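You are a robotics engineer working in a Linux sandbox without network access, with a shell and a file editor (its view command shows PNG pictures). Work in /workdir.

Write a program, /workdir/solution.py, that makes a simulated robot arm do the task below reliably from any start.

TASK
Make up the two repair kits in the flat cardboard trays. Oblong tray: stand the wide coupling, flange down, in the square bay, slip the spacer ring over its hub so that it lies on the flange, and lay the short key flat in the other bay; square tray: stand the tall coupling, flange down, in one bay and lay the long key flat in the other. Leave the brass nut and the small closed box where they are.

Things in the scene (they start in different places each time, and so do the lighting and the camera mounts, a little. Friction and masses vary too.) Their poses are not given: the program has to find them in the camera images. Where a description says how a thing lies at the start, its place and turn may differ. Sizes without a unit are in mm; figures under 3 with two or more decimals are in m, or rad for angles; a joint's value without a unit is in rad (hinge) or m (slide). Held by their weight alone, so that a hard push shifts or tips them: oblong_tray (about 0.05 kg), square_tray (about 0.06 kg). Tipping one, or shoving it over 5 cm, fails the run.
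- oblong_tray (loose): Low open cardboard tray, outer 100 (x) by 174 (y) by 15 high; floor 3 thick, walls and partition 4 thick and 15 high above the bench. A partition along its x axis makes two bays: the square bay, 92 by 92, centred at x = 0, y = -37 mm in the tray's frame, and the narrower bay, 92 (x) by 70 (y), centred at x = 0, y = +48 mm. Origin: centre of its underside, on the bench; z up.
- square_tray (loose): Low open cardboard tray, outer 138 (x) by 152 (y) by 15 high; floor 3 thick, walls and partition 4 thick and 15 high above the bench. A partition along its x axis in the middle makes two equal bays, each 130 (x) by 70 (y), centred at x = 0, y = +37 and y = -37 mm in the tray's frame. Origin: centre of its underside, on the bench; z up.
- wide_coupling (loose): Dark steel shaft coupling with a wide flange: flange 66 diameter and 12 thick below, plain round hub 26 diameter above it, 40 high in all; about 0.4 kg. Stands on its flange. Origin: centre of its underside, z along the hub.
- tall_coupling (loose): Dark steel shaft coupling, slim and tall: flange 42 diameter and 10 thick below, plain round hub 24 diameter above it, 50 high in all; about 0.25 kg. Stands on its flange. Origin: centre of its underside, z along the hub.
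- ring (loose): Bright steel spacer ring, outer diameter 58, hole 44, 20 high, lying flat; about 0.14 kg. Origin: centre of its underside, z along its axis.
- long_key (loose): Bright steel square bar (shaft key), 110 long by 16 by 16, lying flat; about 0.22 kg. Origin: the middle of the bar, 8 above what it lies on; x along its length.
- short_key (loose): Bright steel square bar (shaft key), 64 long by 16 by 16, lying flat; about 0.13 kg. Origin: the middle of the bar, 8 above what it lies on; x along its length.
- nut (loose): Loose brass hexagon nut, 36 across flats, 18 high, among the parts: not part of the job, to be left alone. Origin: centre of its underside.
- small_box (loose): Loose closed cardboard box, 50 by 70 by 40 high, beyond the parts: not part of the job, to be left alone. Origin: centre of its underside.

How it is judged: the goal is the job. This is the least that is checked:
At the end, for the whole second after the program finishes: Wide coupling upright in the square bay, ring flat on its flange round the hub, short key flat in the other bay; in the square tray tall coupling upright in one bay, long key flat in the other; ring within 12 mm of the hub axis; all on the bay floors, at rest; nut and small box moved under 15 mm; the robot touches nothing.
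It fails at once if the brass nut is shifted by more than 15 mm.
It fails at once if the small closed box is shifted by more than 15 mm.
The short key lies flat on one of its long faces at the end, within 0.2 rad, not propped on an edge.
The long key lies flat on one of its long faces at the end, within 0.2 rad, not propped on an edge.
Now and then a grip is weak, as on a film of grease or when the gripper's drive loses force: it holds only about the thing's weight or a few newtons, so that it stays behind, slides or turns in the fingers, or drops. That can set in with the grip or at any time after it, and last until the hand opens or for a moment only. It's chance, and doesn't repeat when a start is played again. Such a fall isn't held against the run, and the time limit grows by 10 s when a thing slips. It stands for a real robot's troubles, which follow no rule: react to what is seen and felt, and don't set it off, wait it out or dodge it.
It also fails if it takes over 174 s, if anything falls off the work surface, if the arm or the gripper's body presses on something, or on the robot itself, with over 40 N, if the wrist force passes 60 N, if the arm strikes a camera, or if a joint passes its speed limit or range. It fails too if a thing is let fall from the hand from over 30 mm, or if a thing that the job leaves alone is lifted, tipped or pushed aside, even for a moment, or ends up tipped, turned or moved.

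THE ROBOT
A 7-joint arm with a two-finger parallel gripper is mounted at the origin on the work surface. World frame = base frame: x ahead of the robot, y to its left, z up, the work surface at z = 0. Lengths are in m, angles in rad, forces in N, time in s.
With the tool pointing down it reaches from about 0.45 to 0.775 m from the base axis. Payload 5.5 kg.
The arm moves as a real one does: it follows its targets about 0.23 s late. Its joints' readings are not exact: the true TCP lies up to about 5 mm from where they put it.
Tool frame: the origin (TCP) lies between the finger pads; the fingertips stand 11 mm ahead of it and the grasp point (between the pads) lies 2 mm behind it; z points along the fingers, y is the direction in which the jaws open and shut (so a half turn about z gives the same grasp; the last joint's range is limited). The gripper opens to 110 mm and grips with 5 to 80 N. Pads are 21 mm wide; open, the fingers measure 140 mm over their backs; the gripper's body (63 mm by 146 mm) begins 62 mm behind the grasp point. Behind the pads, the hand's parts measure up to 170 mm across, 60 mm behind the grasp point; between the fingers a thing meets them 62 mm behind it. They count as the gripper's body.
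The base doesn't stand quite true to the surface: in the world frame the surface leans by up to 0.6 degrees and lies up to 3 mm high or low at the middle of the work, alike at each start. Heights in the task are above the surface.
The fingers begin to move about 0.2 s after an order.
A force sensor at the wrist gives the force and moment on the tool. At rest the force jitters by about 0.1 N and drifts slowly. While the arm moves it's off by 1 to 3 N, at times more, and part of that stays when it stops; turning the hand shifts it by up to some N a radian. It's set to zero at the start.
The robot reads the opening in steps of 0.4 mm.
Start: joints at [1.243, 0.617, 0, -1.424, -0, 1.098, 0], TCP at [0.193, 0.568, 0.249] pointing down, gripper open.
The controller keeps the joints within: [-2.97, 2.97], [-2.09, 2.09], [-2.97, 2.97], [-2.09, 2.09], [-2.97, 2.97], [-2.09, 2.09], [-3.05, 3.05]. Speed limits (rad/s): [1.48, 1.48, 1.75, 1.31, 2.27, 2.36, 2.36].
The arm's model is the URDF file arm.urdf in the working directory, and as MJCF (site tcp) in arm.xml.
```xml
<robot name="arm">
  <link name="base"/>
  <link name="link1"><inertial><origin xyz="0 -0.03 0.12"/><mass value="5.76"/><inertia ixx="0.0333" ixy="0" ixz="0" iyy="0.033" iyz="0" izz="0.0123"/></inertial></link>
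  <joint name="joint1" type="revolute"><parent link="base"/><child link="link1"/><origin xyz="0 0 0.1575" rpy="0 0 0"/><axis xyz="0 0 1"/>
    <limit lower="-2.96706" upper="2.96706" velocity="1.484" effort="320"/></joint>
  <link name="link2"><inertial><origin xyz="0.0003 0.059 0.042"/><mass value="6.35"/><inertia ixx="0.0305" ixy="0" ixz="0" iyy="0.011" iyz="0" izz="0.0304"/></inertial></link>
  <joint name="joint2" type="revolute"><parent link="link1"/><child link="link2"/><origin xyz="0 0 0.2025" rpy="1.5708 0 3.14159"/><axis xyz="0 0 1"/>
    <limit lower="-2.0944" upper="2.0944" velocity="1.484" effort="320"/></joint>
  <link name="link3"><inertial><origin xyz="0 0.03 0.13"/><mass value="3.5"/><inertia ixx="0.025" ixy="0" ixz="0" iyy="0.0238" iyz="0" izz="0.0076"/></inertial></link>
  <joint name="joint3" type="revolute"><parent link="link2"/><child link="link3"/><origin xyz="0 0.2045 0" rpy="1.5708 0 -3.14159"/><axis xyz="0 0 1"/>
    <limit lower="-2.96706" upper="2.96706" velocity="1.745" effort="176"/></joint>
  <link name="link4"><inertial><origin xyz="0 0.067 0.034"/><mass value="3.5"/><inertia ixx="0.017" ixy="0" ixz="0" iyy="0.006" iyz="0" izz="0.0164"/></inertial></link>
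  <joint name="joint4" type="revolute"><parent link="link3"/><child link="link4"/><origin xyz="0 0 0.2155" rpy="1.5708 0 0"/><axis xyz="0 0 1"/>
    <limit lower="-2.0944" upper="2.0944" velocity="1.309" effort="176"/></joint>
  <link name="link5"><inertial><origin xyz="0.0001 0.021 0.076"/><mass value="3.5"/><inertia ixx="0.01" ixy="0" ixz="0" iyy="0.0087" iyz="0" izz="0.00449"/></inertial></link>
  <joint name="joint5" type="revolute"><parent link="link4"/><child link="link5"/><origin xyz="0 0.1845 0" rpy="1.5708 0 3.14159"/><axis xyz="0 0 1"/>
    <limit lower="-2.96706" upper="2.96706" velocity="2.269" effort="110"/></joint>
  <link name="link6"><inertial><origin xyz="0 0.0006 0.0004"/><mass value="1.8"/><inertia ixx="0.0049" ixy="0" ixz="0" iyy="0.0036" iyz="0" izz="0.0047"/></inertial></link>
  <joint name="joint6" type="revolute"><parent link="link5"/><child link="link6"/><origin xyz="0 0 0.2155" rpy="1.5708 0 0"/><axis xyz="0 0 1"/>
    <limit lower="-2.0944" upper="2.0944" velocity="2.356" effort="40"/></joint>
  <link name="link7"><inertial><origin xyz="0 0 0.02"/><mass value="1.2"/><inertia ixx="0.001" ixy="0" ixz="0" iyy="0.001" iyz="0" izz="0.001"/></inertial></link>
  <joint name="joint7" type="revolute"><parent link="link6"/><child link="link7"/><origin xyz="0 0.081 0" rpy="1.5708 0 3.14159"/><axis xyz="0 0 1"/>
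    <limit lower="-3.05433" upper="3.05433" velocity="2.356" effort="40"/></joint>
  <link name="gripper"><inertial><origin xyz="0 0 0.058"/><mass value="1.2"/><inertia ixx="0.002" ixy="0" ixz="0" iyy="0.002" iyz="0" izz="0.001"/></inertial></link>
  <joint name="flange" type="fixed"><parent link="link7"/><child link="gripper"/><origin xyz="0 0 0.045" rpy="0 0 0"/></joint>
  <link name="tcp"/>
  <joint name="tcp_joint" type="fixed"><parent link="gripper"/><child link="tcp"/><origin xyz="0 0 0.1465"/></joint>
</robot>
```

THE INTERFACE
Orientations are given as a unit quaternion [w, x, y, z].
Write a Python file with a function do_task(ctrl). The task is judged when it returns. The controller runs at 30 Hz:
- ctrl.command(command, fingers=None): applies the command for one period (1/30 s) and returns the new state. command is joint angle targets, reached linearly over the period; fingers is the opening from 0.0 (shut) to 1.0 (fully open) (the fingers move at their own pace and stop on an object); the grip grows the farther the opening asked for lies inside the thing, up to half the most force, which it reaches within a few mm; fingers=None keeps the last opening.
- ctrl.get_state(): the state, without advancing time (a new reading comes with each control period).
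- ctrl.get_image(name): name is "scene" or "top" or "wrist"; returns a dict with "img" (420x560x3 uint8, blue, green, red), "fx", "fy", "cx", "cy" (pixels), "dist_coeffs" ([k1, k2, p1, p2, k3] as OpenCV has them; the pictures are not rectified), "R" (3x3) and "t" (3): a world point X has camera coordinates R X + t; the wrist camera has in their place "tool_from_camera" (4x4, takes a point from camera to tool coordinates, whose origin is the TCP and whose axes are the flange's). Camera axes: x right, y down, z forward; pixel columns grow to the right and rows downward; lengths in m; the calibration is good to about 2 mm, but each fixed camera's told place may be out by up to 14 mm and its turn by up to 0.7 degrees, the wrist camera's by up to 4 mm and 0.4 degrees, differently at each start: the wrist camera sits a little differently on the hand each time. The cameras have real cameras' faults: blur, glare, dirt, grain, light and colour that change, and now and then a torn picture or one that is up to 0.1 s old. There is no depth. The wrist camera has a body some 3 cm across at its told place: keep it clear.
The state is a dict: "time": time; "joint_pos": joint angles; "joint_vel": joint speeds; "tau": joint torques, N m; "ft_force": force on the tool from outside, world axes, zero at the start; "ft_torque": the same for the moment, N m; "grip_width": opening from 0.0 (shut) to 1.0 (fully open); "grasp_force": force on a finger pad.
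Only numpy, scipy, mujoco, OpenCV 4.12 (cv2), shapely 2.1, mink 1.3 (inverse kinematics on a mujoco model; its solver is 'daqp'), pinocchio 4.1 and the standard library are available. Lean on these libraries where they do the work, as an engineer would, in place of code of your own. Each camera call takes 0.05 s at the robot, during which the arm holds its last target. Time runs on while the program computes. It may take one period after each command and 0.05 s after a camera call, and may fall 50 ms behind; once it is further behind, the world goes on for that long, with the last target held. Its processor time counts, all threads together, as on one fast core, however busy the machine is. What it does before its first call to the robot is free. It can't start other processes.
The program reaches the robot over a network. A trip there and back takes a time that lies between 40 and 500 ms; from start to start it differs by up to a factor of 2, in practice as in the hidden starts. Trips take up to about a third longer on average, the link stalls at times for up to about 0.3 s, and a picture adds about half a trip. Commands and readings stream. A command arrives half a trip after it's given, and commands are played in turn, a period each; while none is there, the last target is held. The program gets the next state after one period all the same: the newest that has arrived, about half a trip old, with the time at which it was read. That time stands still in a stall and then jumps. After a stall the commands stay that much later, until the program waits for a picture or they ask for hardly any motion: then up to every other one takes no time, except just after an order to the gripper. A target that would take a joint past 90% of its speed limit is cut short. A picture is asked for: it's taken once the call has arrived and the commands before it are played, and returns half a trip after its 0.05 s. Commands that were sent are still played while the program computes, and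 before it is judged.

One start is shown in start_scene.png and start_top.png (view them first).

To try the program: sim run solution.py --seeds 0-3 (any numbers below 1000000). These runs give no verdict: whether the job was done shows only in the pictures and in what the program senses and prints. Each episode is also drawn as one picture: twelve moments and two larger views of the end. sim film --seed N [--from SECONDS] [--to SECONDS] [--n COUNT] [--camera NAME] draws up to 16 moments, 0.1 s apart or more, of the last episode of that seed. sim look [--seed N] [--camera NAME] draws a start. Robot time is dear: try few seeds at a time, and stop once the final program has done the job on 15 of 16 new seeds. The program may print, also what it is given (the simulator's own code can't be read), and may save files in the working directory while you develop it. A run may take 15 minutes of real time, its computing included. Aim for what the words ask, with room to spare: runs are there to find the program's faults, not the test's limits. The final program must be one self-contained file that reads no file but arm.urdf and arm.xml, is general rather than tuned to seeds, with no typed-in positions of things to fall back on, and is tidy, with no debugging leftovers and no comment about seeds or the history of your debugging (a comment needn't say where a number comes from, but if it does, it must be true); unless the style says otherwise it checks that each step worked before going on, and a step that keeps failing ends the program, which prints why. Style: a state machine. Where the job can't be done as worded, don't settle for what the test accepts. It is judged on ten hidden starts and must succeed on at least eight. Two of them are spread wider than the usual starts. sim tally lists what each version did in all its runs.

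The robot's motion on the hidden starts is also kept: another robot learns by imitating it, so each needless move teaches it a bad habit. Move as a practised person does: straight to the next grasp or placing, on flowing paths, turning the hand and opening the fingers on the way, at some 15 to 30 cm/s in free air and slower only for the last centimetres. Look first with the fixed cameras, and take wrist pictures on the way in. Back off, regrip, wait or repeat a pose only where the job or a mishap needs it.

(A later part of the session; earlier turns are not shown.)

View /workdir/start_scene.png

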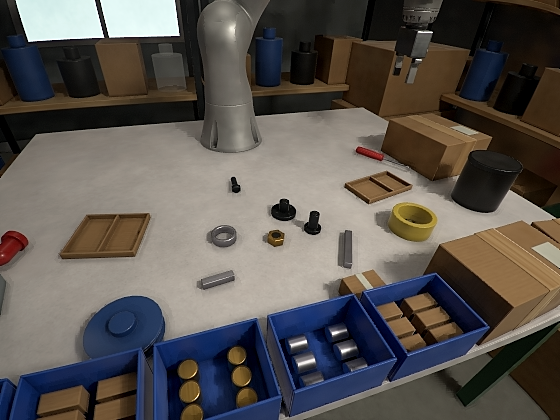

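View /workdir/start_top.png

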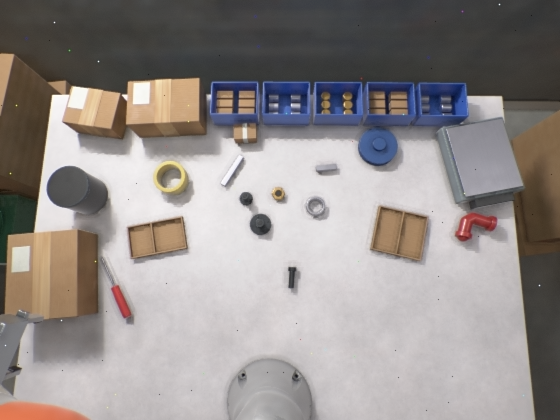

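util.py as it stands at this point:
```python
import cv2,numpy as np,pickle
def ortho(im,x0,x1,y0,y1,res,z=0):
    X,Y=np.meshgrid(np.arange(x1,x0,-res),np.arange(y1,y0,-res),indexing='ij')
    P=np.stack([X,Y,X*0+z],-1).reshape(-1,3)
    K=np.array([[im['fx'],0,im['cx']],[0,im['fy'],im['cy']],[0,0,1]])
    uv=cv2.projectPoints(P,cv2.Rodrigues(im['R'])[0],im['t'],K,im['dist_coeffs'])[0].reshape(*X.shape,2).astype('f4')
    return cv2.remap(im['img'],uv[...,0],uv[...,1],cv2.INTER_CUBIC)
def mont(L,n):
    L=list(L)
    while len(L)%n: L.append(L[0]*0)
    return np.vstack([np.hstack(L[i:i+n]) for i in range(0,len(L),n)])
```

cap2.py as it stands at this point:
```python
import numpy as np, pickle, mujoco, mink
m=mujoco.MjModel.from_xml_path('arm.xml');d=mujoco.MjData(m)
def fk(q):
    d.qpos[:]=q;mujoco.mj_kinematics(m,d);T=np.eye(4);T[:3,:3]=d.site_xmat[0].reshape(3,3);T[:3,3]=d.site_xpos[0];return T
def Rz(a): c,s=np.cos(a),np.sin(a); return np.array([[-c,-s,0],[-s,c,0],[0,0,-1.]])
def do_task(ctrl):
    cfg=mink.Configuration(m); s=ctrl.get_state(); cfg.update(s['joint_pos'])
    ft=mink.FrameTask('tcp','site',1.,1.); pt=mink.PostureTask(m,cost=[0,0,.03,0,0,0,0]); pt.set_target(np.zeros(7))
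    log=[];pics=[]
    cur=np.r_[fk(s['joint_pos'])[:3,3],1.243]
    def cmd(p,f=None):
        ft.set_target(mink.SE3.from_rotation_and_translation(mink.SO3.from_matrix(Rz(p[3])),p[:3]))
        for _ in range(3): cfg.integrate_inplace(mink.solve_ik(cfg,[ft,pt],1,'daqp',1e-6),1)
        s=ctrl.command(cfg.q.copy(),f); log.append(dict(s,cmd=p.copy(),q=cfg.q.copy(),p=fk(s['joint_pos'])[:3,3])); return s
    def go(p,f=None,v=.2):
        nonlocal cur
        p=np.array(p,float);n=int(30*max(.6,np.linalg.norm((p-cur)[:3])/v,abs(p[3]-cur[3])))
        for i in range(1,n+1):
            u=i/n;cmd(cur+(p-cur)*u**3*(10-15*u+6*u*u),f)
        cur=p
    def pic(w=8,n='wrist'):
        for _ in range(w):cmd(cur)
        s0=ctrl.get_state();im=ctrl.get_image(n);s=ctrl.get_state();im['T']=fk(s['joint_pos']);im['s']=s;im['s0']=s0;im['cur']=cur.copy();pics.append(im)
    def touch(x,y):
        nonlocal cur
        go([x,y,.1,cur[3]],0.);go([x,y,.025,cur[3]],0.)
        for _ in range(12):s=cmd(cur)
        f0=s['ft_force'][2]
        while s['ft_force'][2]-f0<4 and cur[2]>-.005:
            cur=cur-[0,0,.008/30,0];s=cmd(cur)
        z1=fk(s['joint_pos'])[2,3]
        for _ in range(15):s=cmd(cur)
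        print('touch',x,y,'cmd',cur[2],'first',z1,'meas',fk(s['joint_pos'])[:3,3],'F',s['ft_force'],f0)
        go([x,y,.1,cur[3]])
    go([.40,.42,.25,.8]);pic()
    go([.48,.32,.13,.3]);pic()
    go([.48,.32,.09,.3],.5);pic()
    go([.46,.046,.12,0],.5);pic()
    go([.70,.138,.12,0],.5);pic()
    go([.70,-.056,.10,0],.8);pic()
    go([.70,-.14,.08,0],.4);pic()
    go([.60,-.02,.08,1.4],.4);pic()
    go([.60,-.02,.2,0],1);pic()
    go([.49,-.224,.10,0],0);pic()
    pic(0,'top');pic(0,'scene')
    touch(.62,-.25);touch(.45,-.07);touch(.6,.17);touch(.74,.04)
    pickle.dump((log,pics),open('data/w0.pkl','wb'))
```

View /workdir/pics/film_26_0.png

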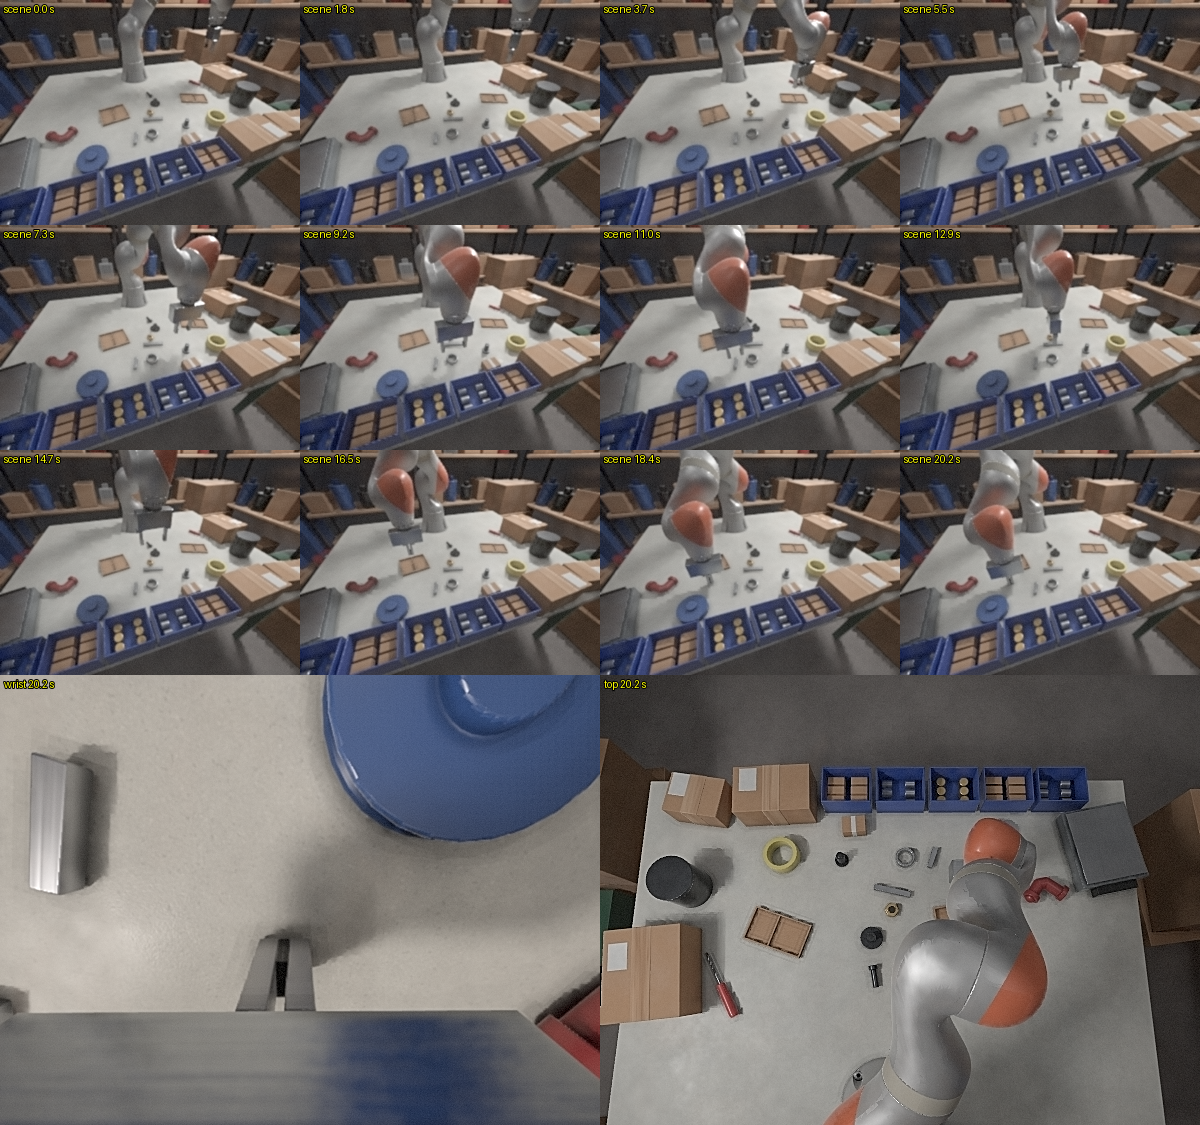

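```bash
cd /workdir; python - <<'E'
s=open('cap2.py').read()
s=s.replace("go([x,y,.025,cur[3]],0.)","go([x,y,.02,cur[3]],0.)").replace(".008/30",".002/30").replace("f0<4","f0<2")
s=s.replace("        go([x,y,.1,cur[3]])\n","        go([x,y,.1,cur[3]]);pickle.dump((log,pics),open('data/w0.pkl','wb'))\n")
s=s.replace("    touch(.62,-.25);","    pickle.dump((log,pics),open('data/w0.pkl','wb'))\n    touch(.62,-.25);")
open('cap2.py','w').write(s)
E
sim run cap2.py --seeds 0; python - <<'E'
from util import *
log,pics=pickle.load(open('data/w0.pkl','rb'))
cv2.imwrite('m.png',mont([p['img'] for p in pics],3))
for p in pics: print(p['cur'],(p['T'][:3,3]-p['cur'][:3]).round(4),p['s0']['time'],p['s']['time'],p['s']['grip_width'])
E
```

View /workdir/m.png

```text
seed 0: ran (46.94 s, 0.05 s of it while the program computed)
  peaks (forces smoothed over 0.04 s; joint_speed as a share of its limit): {'wrist_N': 43.27, 'joint_speed': 0.89}
  printed:
    touch 0.62 -0.25 cmd 0.013066666666666709 first 0.013807978963729622 meas [ 0.62003632 -0.25002455  0.0136643 ] F [-5.4230999   1.8029428  19.94071434] -0.5238161983344719
    touch 0.45 -0.07 cmd 0.012533333333333379 first 0.013265510646950751 meas [ 0.45002736 -0.07000912  0.01307519] F [-7.08163436  0.2401436  41.26651294] -0.45661705985757156
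    touch 0.6 0.17 cmd 0.010800000000000056 first 0.011548993968755084 meas [0.60002928 0.1699981  0.01139287] F [-5.8939489  -3.43152423 23.16938729] -1.2491462510156395
    touch 0.74 0.04 cmd 0.010933333333333389 first 0.011697655342188501 meas [0.7400336  0.0399917  0.01155456] F [-5.79667668 -1.64282077 16.52628979] -0.36417241486428753
seed 0 drawn, picture: /workdir/pics/film_27_0.png
1 run
[0.4  0.42 0.25 0.8 ] [-0.0007  0.0006 -0.    ] 1.4667 1.7167 1.0007239819004525
[0.48 0.32 0.13 0.3 ] [-0.0006  0.0009  0.001 ] 2.85 3.1 1.0007239819004525
[0.48 0.32 0.09 0.3 ] [-0.      0.      0.0007] 3.9667 4.2167 0.4986425339366516
[0.46  0.046 0.12  0.   ] [ 0.0001  0.0008 -0.0001] 5.85 6.1 0.4986425339366516
[0.7   0.138 0.12  0.   ] [-0.0009 -0.0004 -0.    ] 7.6333 7.8833 0.4986425339366516
[ 0.7   -0.056  0.1    0.   ] [0.0001 0.0013 0.0001] 9.1167 9.3667 0.8012669683257919
[ 0.7  -0.14  0.08  0.  ] [0.     0.0014 0.0003] 10.2333 10.4833 0.3989140271493213
[ 0.6  -0.02  0.08  1.4 ] [ 0.0003 -0.0004  0.    ] 12.15 12.4 0.3989140271493213
[ 0.6  -0.02  0.2   0.  ] [ 0.     -0.     -0.0004] 14.0667 14.3083 1.0007239819004525
[ 0.49  -0.224  0.1    0.   ] [0.0005 0.0008 0.0004] 15.8083 16.0583 0.0034389140271493214
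[ 0.49  -0.224  0.1    0.   ] [0.0001 0.0001 0.    ] 16.0583 16.3083 0.0034389140271493214
[ 0.49  -0.224  0.1    0.   ] [0. 0. 0.] 16.3083 16.5583 0.0034389140271493214
```

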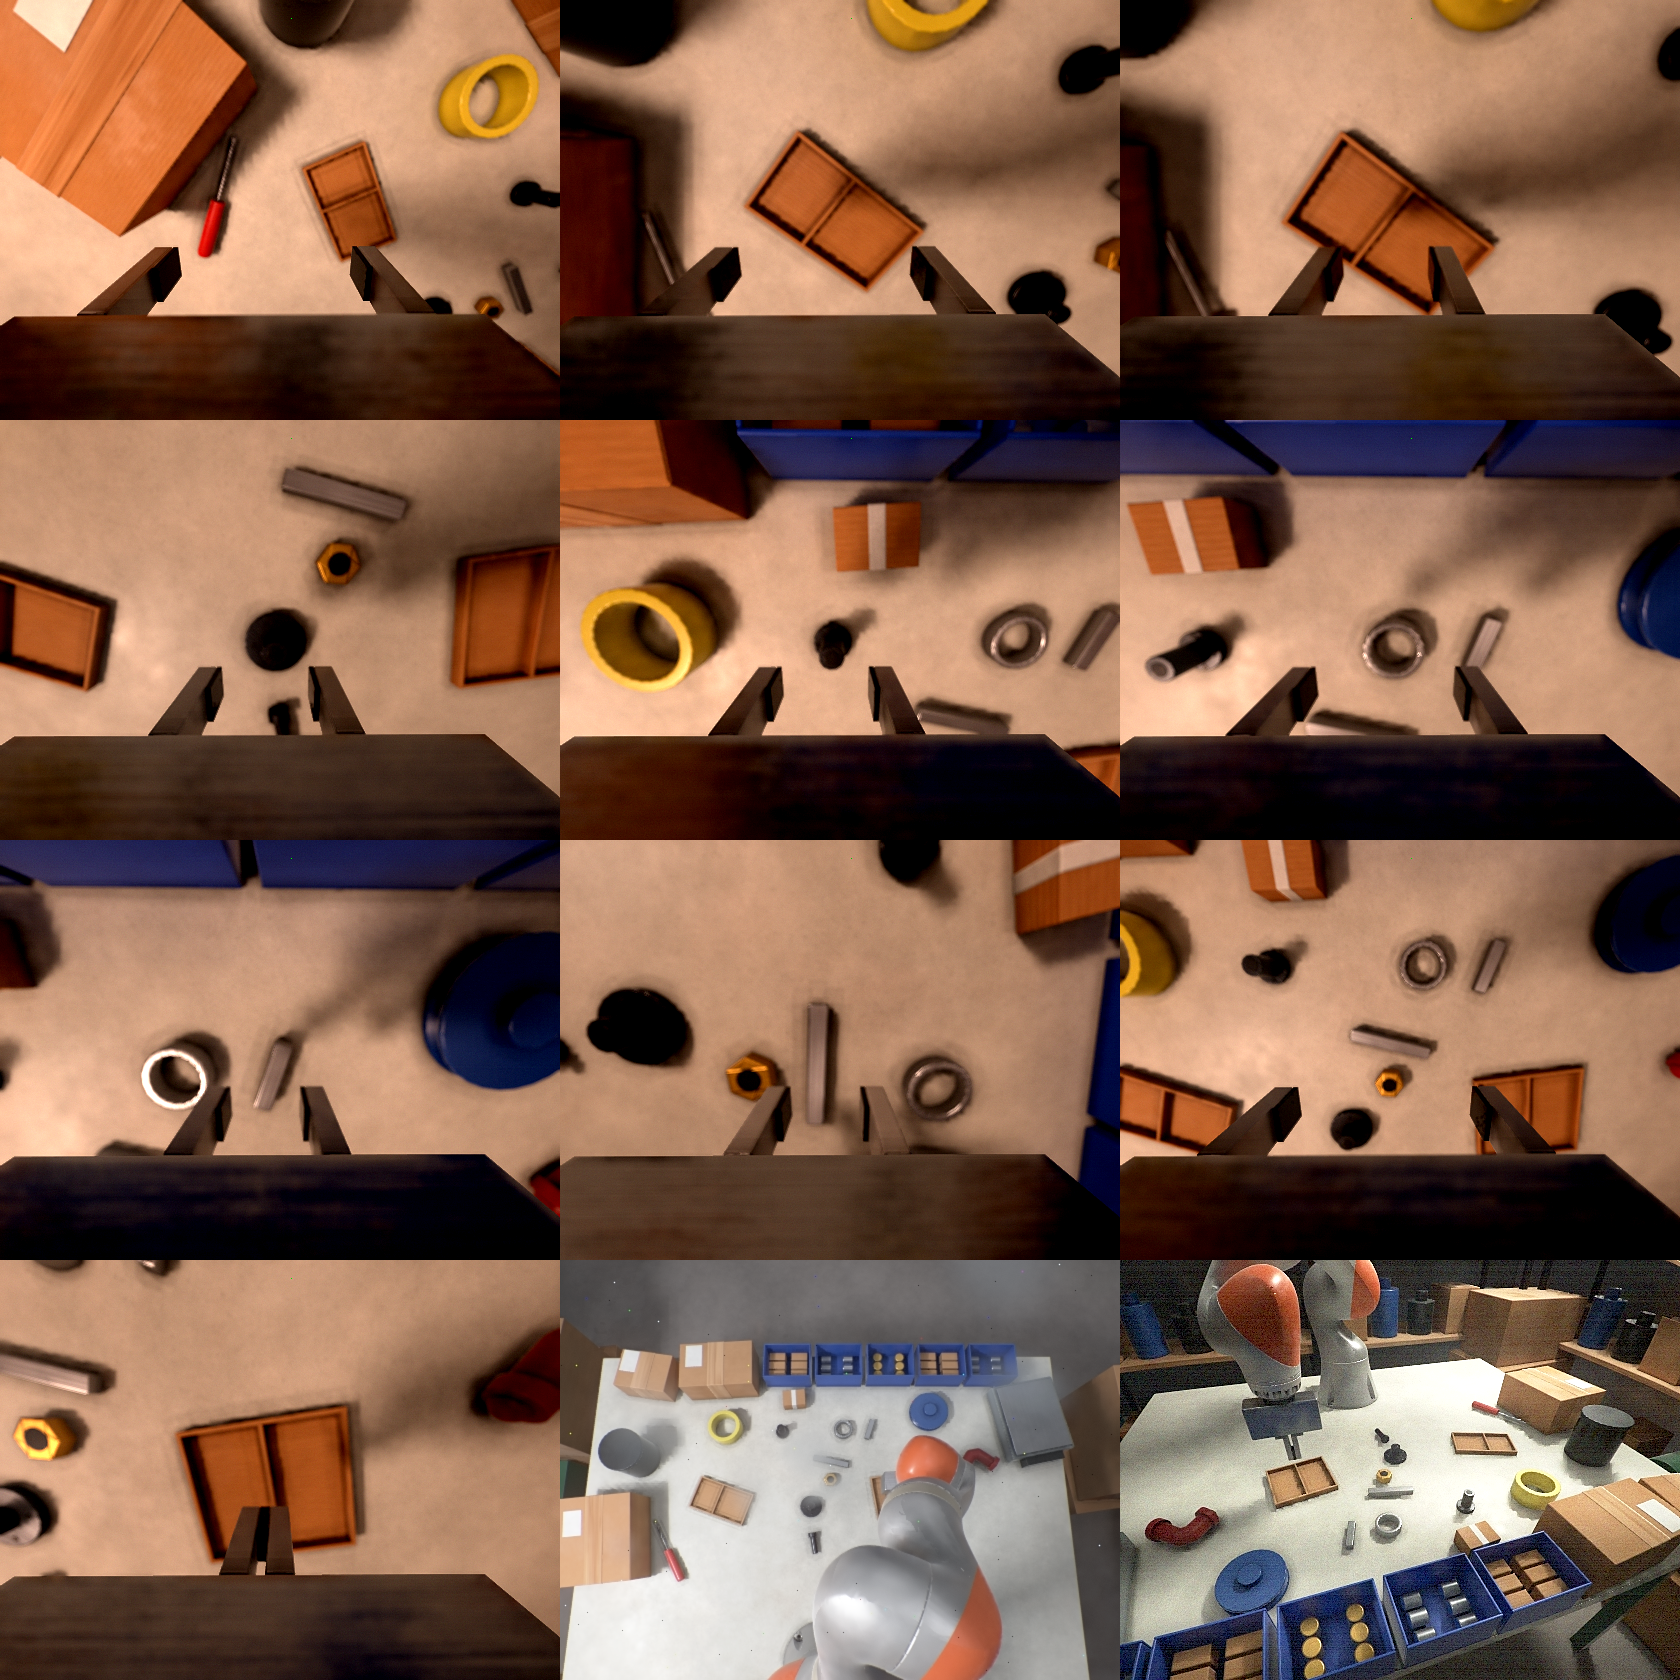

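```bash
cd /workdir; python -c "import matplotlib" ; cat >> util.py <<'E'
def plot(series,fn='m.png',W=1600,H=220):
    out=[]
    for name,t,ys in series:
        ys=np.array(ys,float).reshape(len(t),-1);t=np.array(t);im=np.full((H,W,3),255,'u1');lo,hi=ys.min(),ys.max()+1e-9
        for k in range(int(t[0])+1,int(t[-1])+1):
            x=int((k-t[0])/(t[-1]-t[0])*W);cv2.line(im,(x,0),(x,H),(225,225,225));cv2.putText(im,str(k),(x,H-3),0,.35,(0,0,0))
        for j in range(ys.shape[1]):
            cv2.polylines(im,[np.c_[(t-t[0])/(t[-1]-t[0])*W,H-10-(ys[:,j]-lo)/(hi-lo)*(H-20)].astype('i4')],False,[(0,0,255),(0,160,0),(255,0,0),(0,0,0)][j%4])
        cv2.putText(im,f'{name} {lo:.4f}..{hi:.4f}',(5,15),0,.5,(0,0,0));im[-1]=0;out.append(im)
    cv2.imwrite(fn,np.vstack(out))
E
python - <<'E'
from util import *
log,pics=pickle.load(open('data/w0.pkl','rb'))
L=[l for l in log if l['time']<18];t=[l['time'] for l in L]
plot([('y',t,[[l['cmd'][1],l['p'][1]] for l in L]),('z',t,[[l['cmd'][2],l['p'][2]] for l in L]),('F',t,[l['ft_force'] for l in L]),('M',t,[l['ft_torque'] for l in L]),('w',t,[l['grip_width'] for l in L]),('gf',t,[l['grasp_force'] for l in L])])
i=max(range(len(log)),key=lambda i:log[i]['ft_force'][2])
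for l in log[i-25:i+12]: print(l['time'],(l['cmd'][2]*1e3).round(2),(l['p'][2]*1e3).round(2),l['ft_force'].round(1))
for p in pics[:2]:print(p['tool_from_camera'])
E
```

View /workdir/m.png

```text
28.5583 12.87 13.59 [ 1.5 -1.5  0.1]
28.5917 12.8 13.53 [ 1.5 -1.5  0. ]
28.625 12.73 13.47 [ 1.6 -1.4 -0. ]
28.6583 12.67 13.4 [ 1.6 -1.5  0.1]
28.6917 12.6 13.33 [ 1.6 -1.4  0.2]
28.725 12.53 13.27 [ 1.2 -1.3  2.6]
28.7583 12.53 13.23 [ 0.2 -1.   7.9]
28.7917 12.53 13.22 [-0.5 -0.8 11.7]
28.825 12.53 13.19 [-1.5 -0.7 15.5]
28.8583 12.53 13.17 [-2.1 -0.4 19.4]
28.8917 12.53 13.15 [-2.9 -0.4 23.4]
28.925 12.53 13.13 [-3.8 -0.3 27.2]
28.9583 12.53 13.12 [-4.5 -0.  30.5]
28.9917 12.53 13.12 [-5.1 -0.  33.3]
29.025 12.53 13.11 [-5.6  0.2 35.3]
29.0583 12.53 13.1 [-6.   0.3 37.1]
29.0917 12.53 13.1 [-6.3  0.2 38.3]
29.125 12.53 13.09 [-6.5  0.3 39.4]
29.1583 12.53 13.08 [-6.6  0.2 40.3]
29.1917 12.53 13.08 [-6.9  0.3 40.9]
29.225 12.53 13.08 [-7.1  0.2 41.3]
29.2583 12.67 13.08 [-7.1  0.5 41.7]
29.2917 13.54 13.08 [-7.1  0.3 42. ]
29.325 15.64 13.07 [-7.1  0.3 42.3]
29.3583 19.22 13.07 [-7.2  0.4 42.4]
29.3917 24.34 13.07 [-7.3  0.5 42.4]
29.425 30.89 13.08 [-7.2  0.5 42.3]
29.4583 38.64 13.09 [-6.8  0.4 39.3]
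29.4917 47.23 13.14 [-4.6 -0.  26.2]
29.525 56.27 13.32 [ 0.6 -1.  -0.1]
29.5583 65.3 13.83 [ 1.5 -1.2 -1.5]
29.5917 73.9 14.99 [ 1.  -1.2 -1.7]
29.625 81.64 16.94 [ 1.1 -1.  -2.5]
29.6583 88.2 19.76 [ 1.5 -1.4 -2.3]
29.6917 93.32 23.49 [ 1.3 -1.4 -2.7]
29.725 96.9 28.16 [ 1.1 -1.2 -2.2]
29.7583 98.99 33.64 [ 1.2 -0.7 -1. ]
[[ 4.44946426e-05  9.59159239e-01  2.82866668e-01 -7.24802118e-02]
 [-9.99999975e-01  1.04552704e-04 -1.97223839e-04 -1.04256511e-02]
 [-2.18743542e-04 -2.82866653e-01  9.59159220e-01 -1.25046289e-01]
 [ 0.00000000e+00  0.00000000e+00  0.00000000e+00  1.00000000e+00]]
[[ 4.44946426e-05  9.59159239e-01  2.82866668e-01 -7.24802118e-02]
 [-9.99999975e-01  1.04552704e-04 -1.97223839e-04 -1.04256511e-02]
 [-2.18743542e-04 -2.82866653e-01  9.59159220e-01 -1.25046289e-01]
 [ 0.00000000e+00  0.00000000e+00  0.00000000e+00  1.00000000e+00]]
Traceback (most recent call last):
  File "<string>", line 1, in <module>
    import matplotlib
ModuleNotFoundError: No module named 'matplotlib'
```

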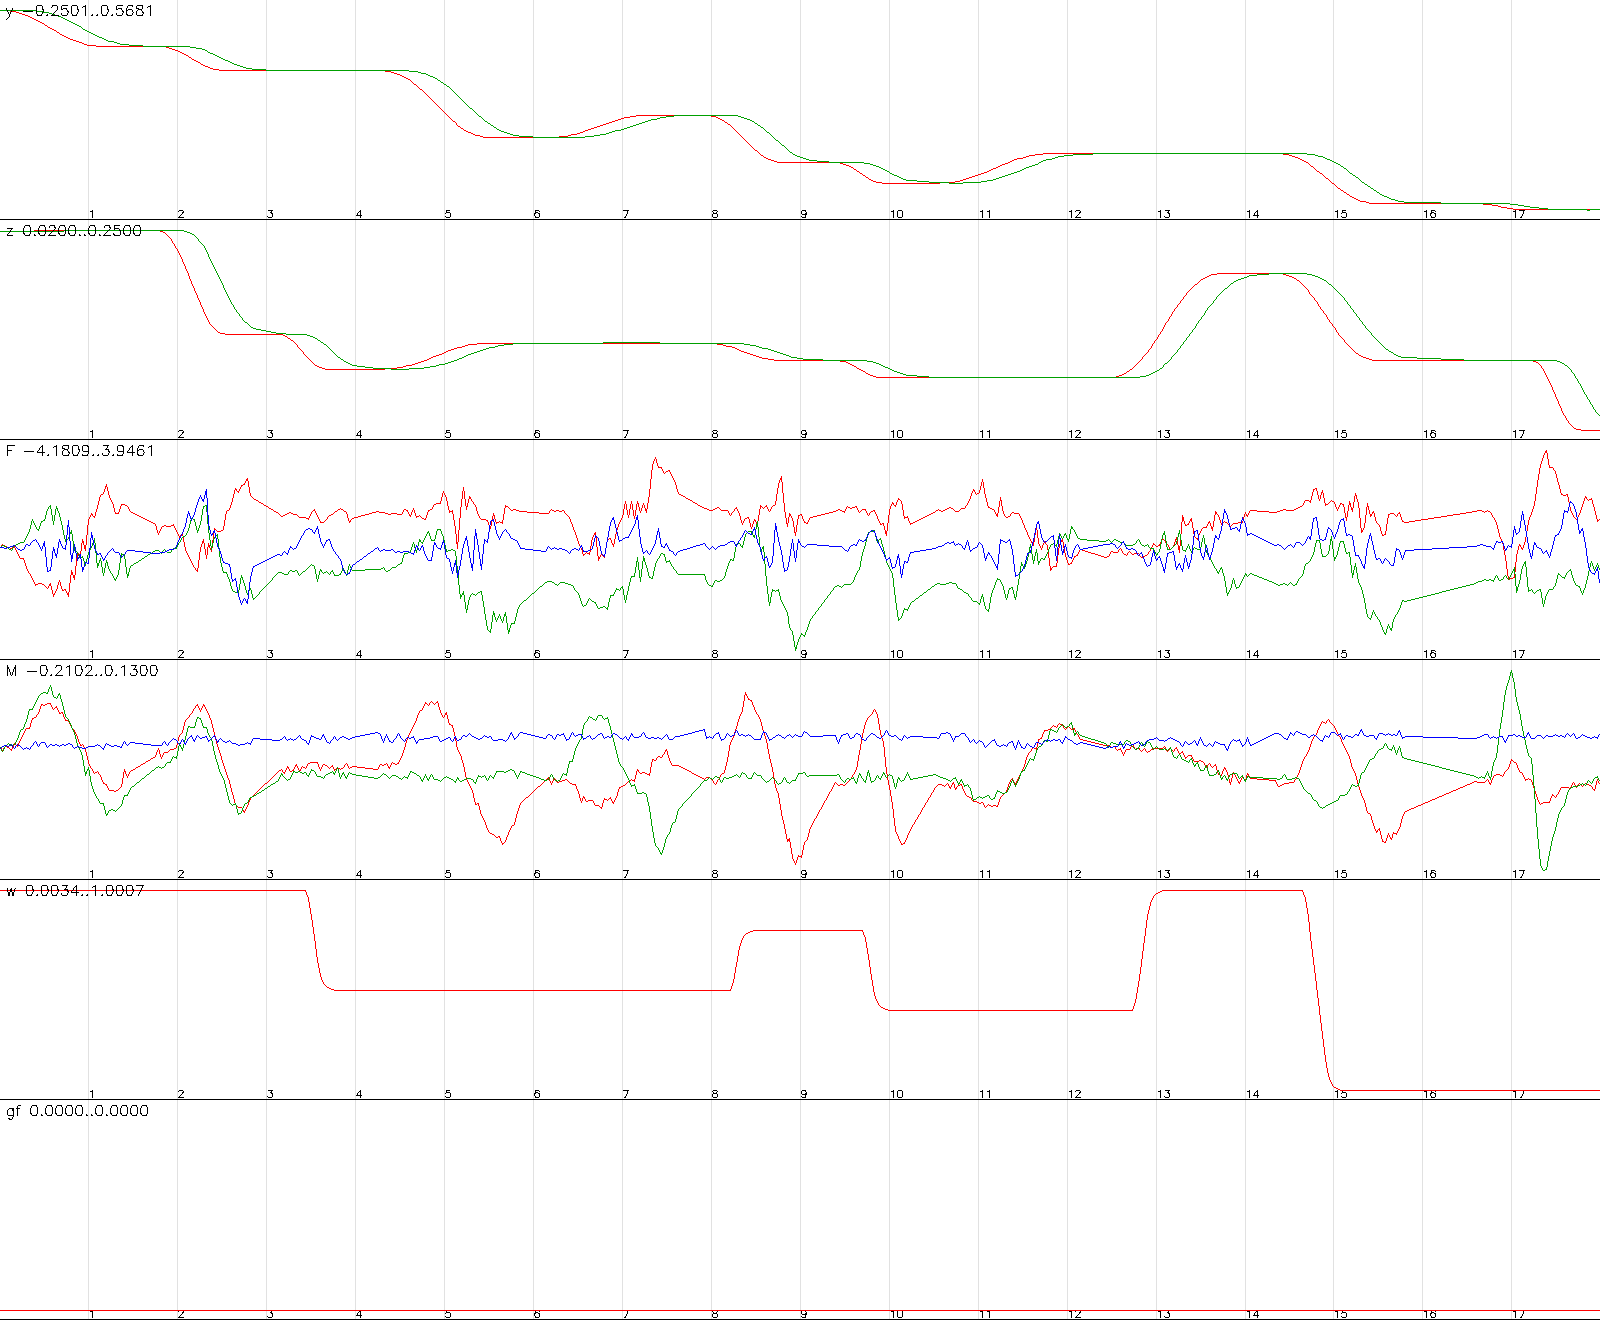

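```bash
cd /workdir; python - <<'E'
from util import *
log,pics=pickle.load(open('data/w0.pkl','rb'))
out=[]
for i in (3,7):
    p=pics[i];S=5;im=cv2.resize((255*(p['img'][200:330,130:400]/255.)**.55).astype('u1'),None,fx=S,fy=S,interpolation=cv2.INTER_CUBIC)
    Ti=np.linalg.inv(p['tool_from_camera']);w=p['s']['grip_width']*.055
    for x in(-.0105,.0105):
      for y in(-w,w):
        for z in(.011,-.015):
          c=Ti@[x,y,z,1];u=p['fx']*c[0]/c[2]+p['cx'];v=p['fy']*c[1]/c[2]+p['cy']
          cv2.circle(im,(int((u-130+.5)*S),int((v-200+.5)*S)),3,(0,255,0),-1)
    out.append(im)
cv2.imwrite('m.png',np.vstack(out))
cv2.imwrite('m2.png',mont([cv2.resize(pics[i]['img'][140:290,190:380],None,fx=3,fy=3,interpolation=cv2.INTER_CUBIC) for i in (1,3,4,5,6,7)],3))
E
```

View /workdir/m.png

View /workdir/m2.png

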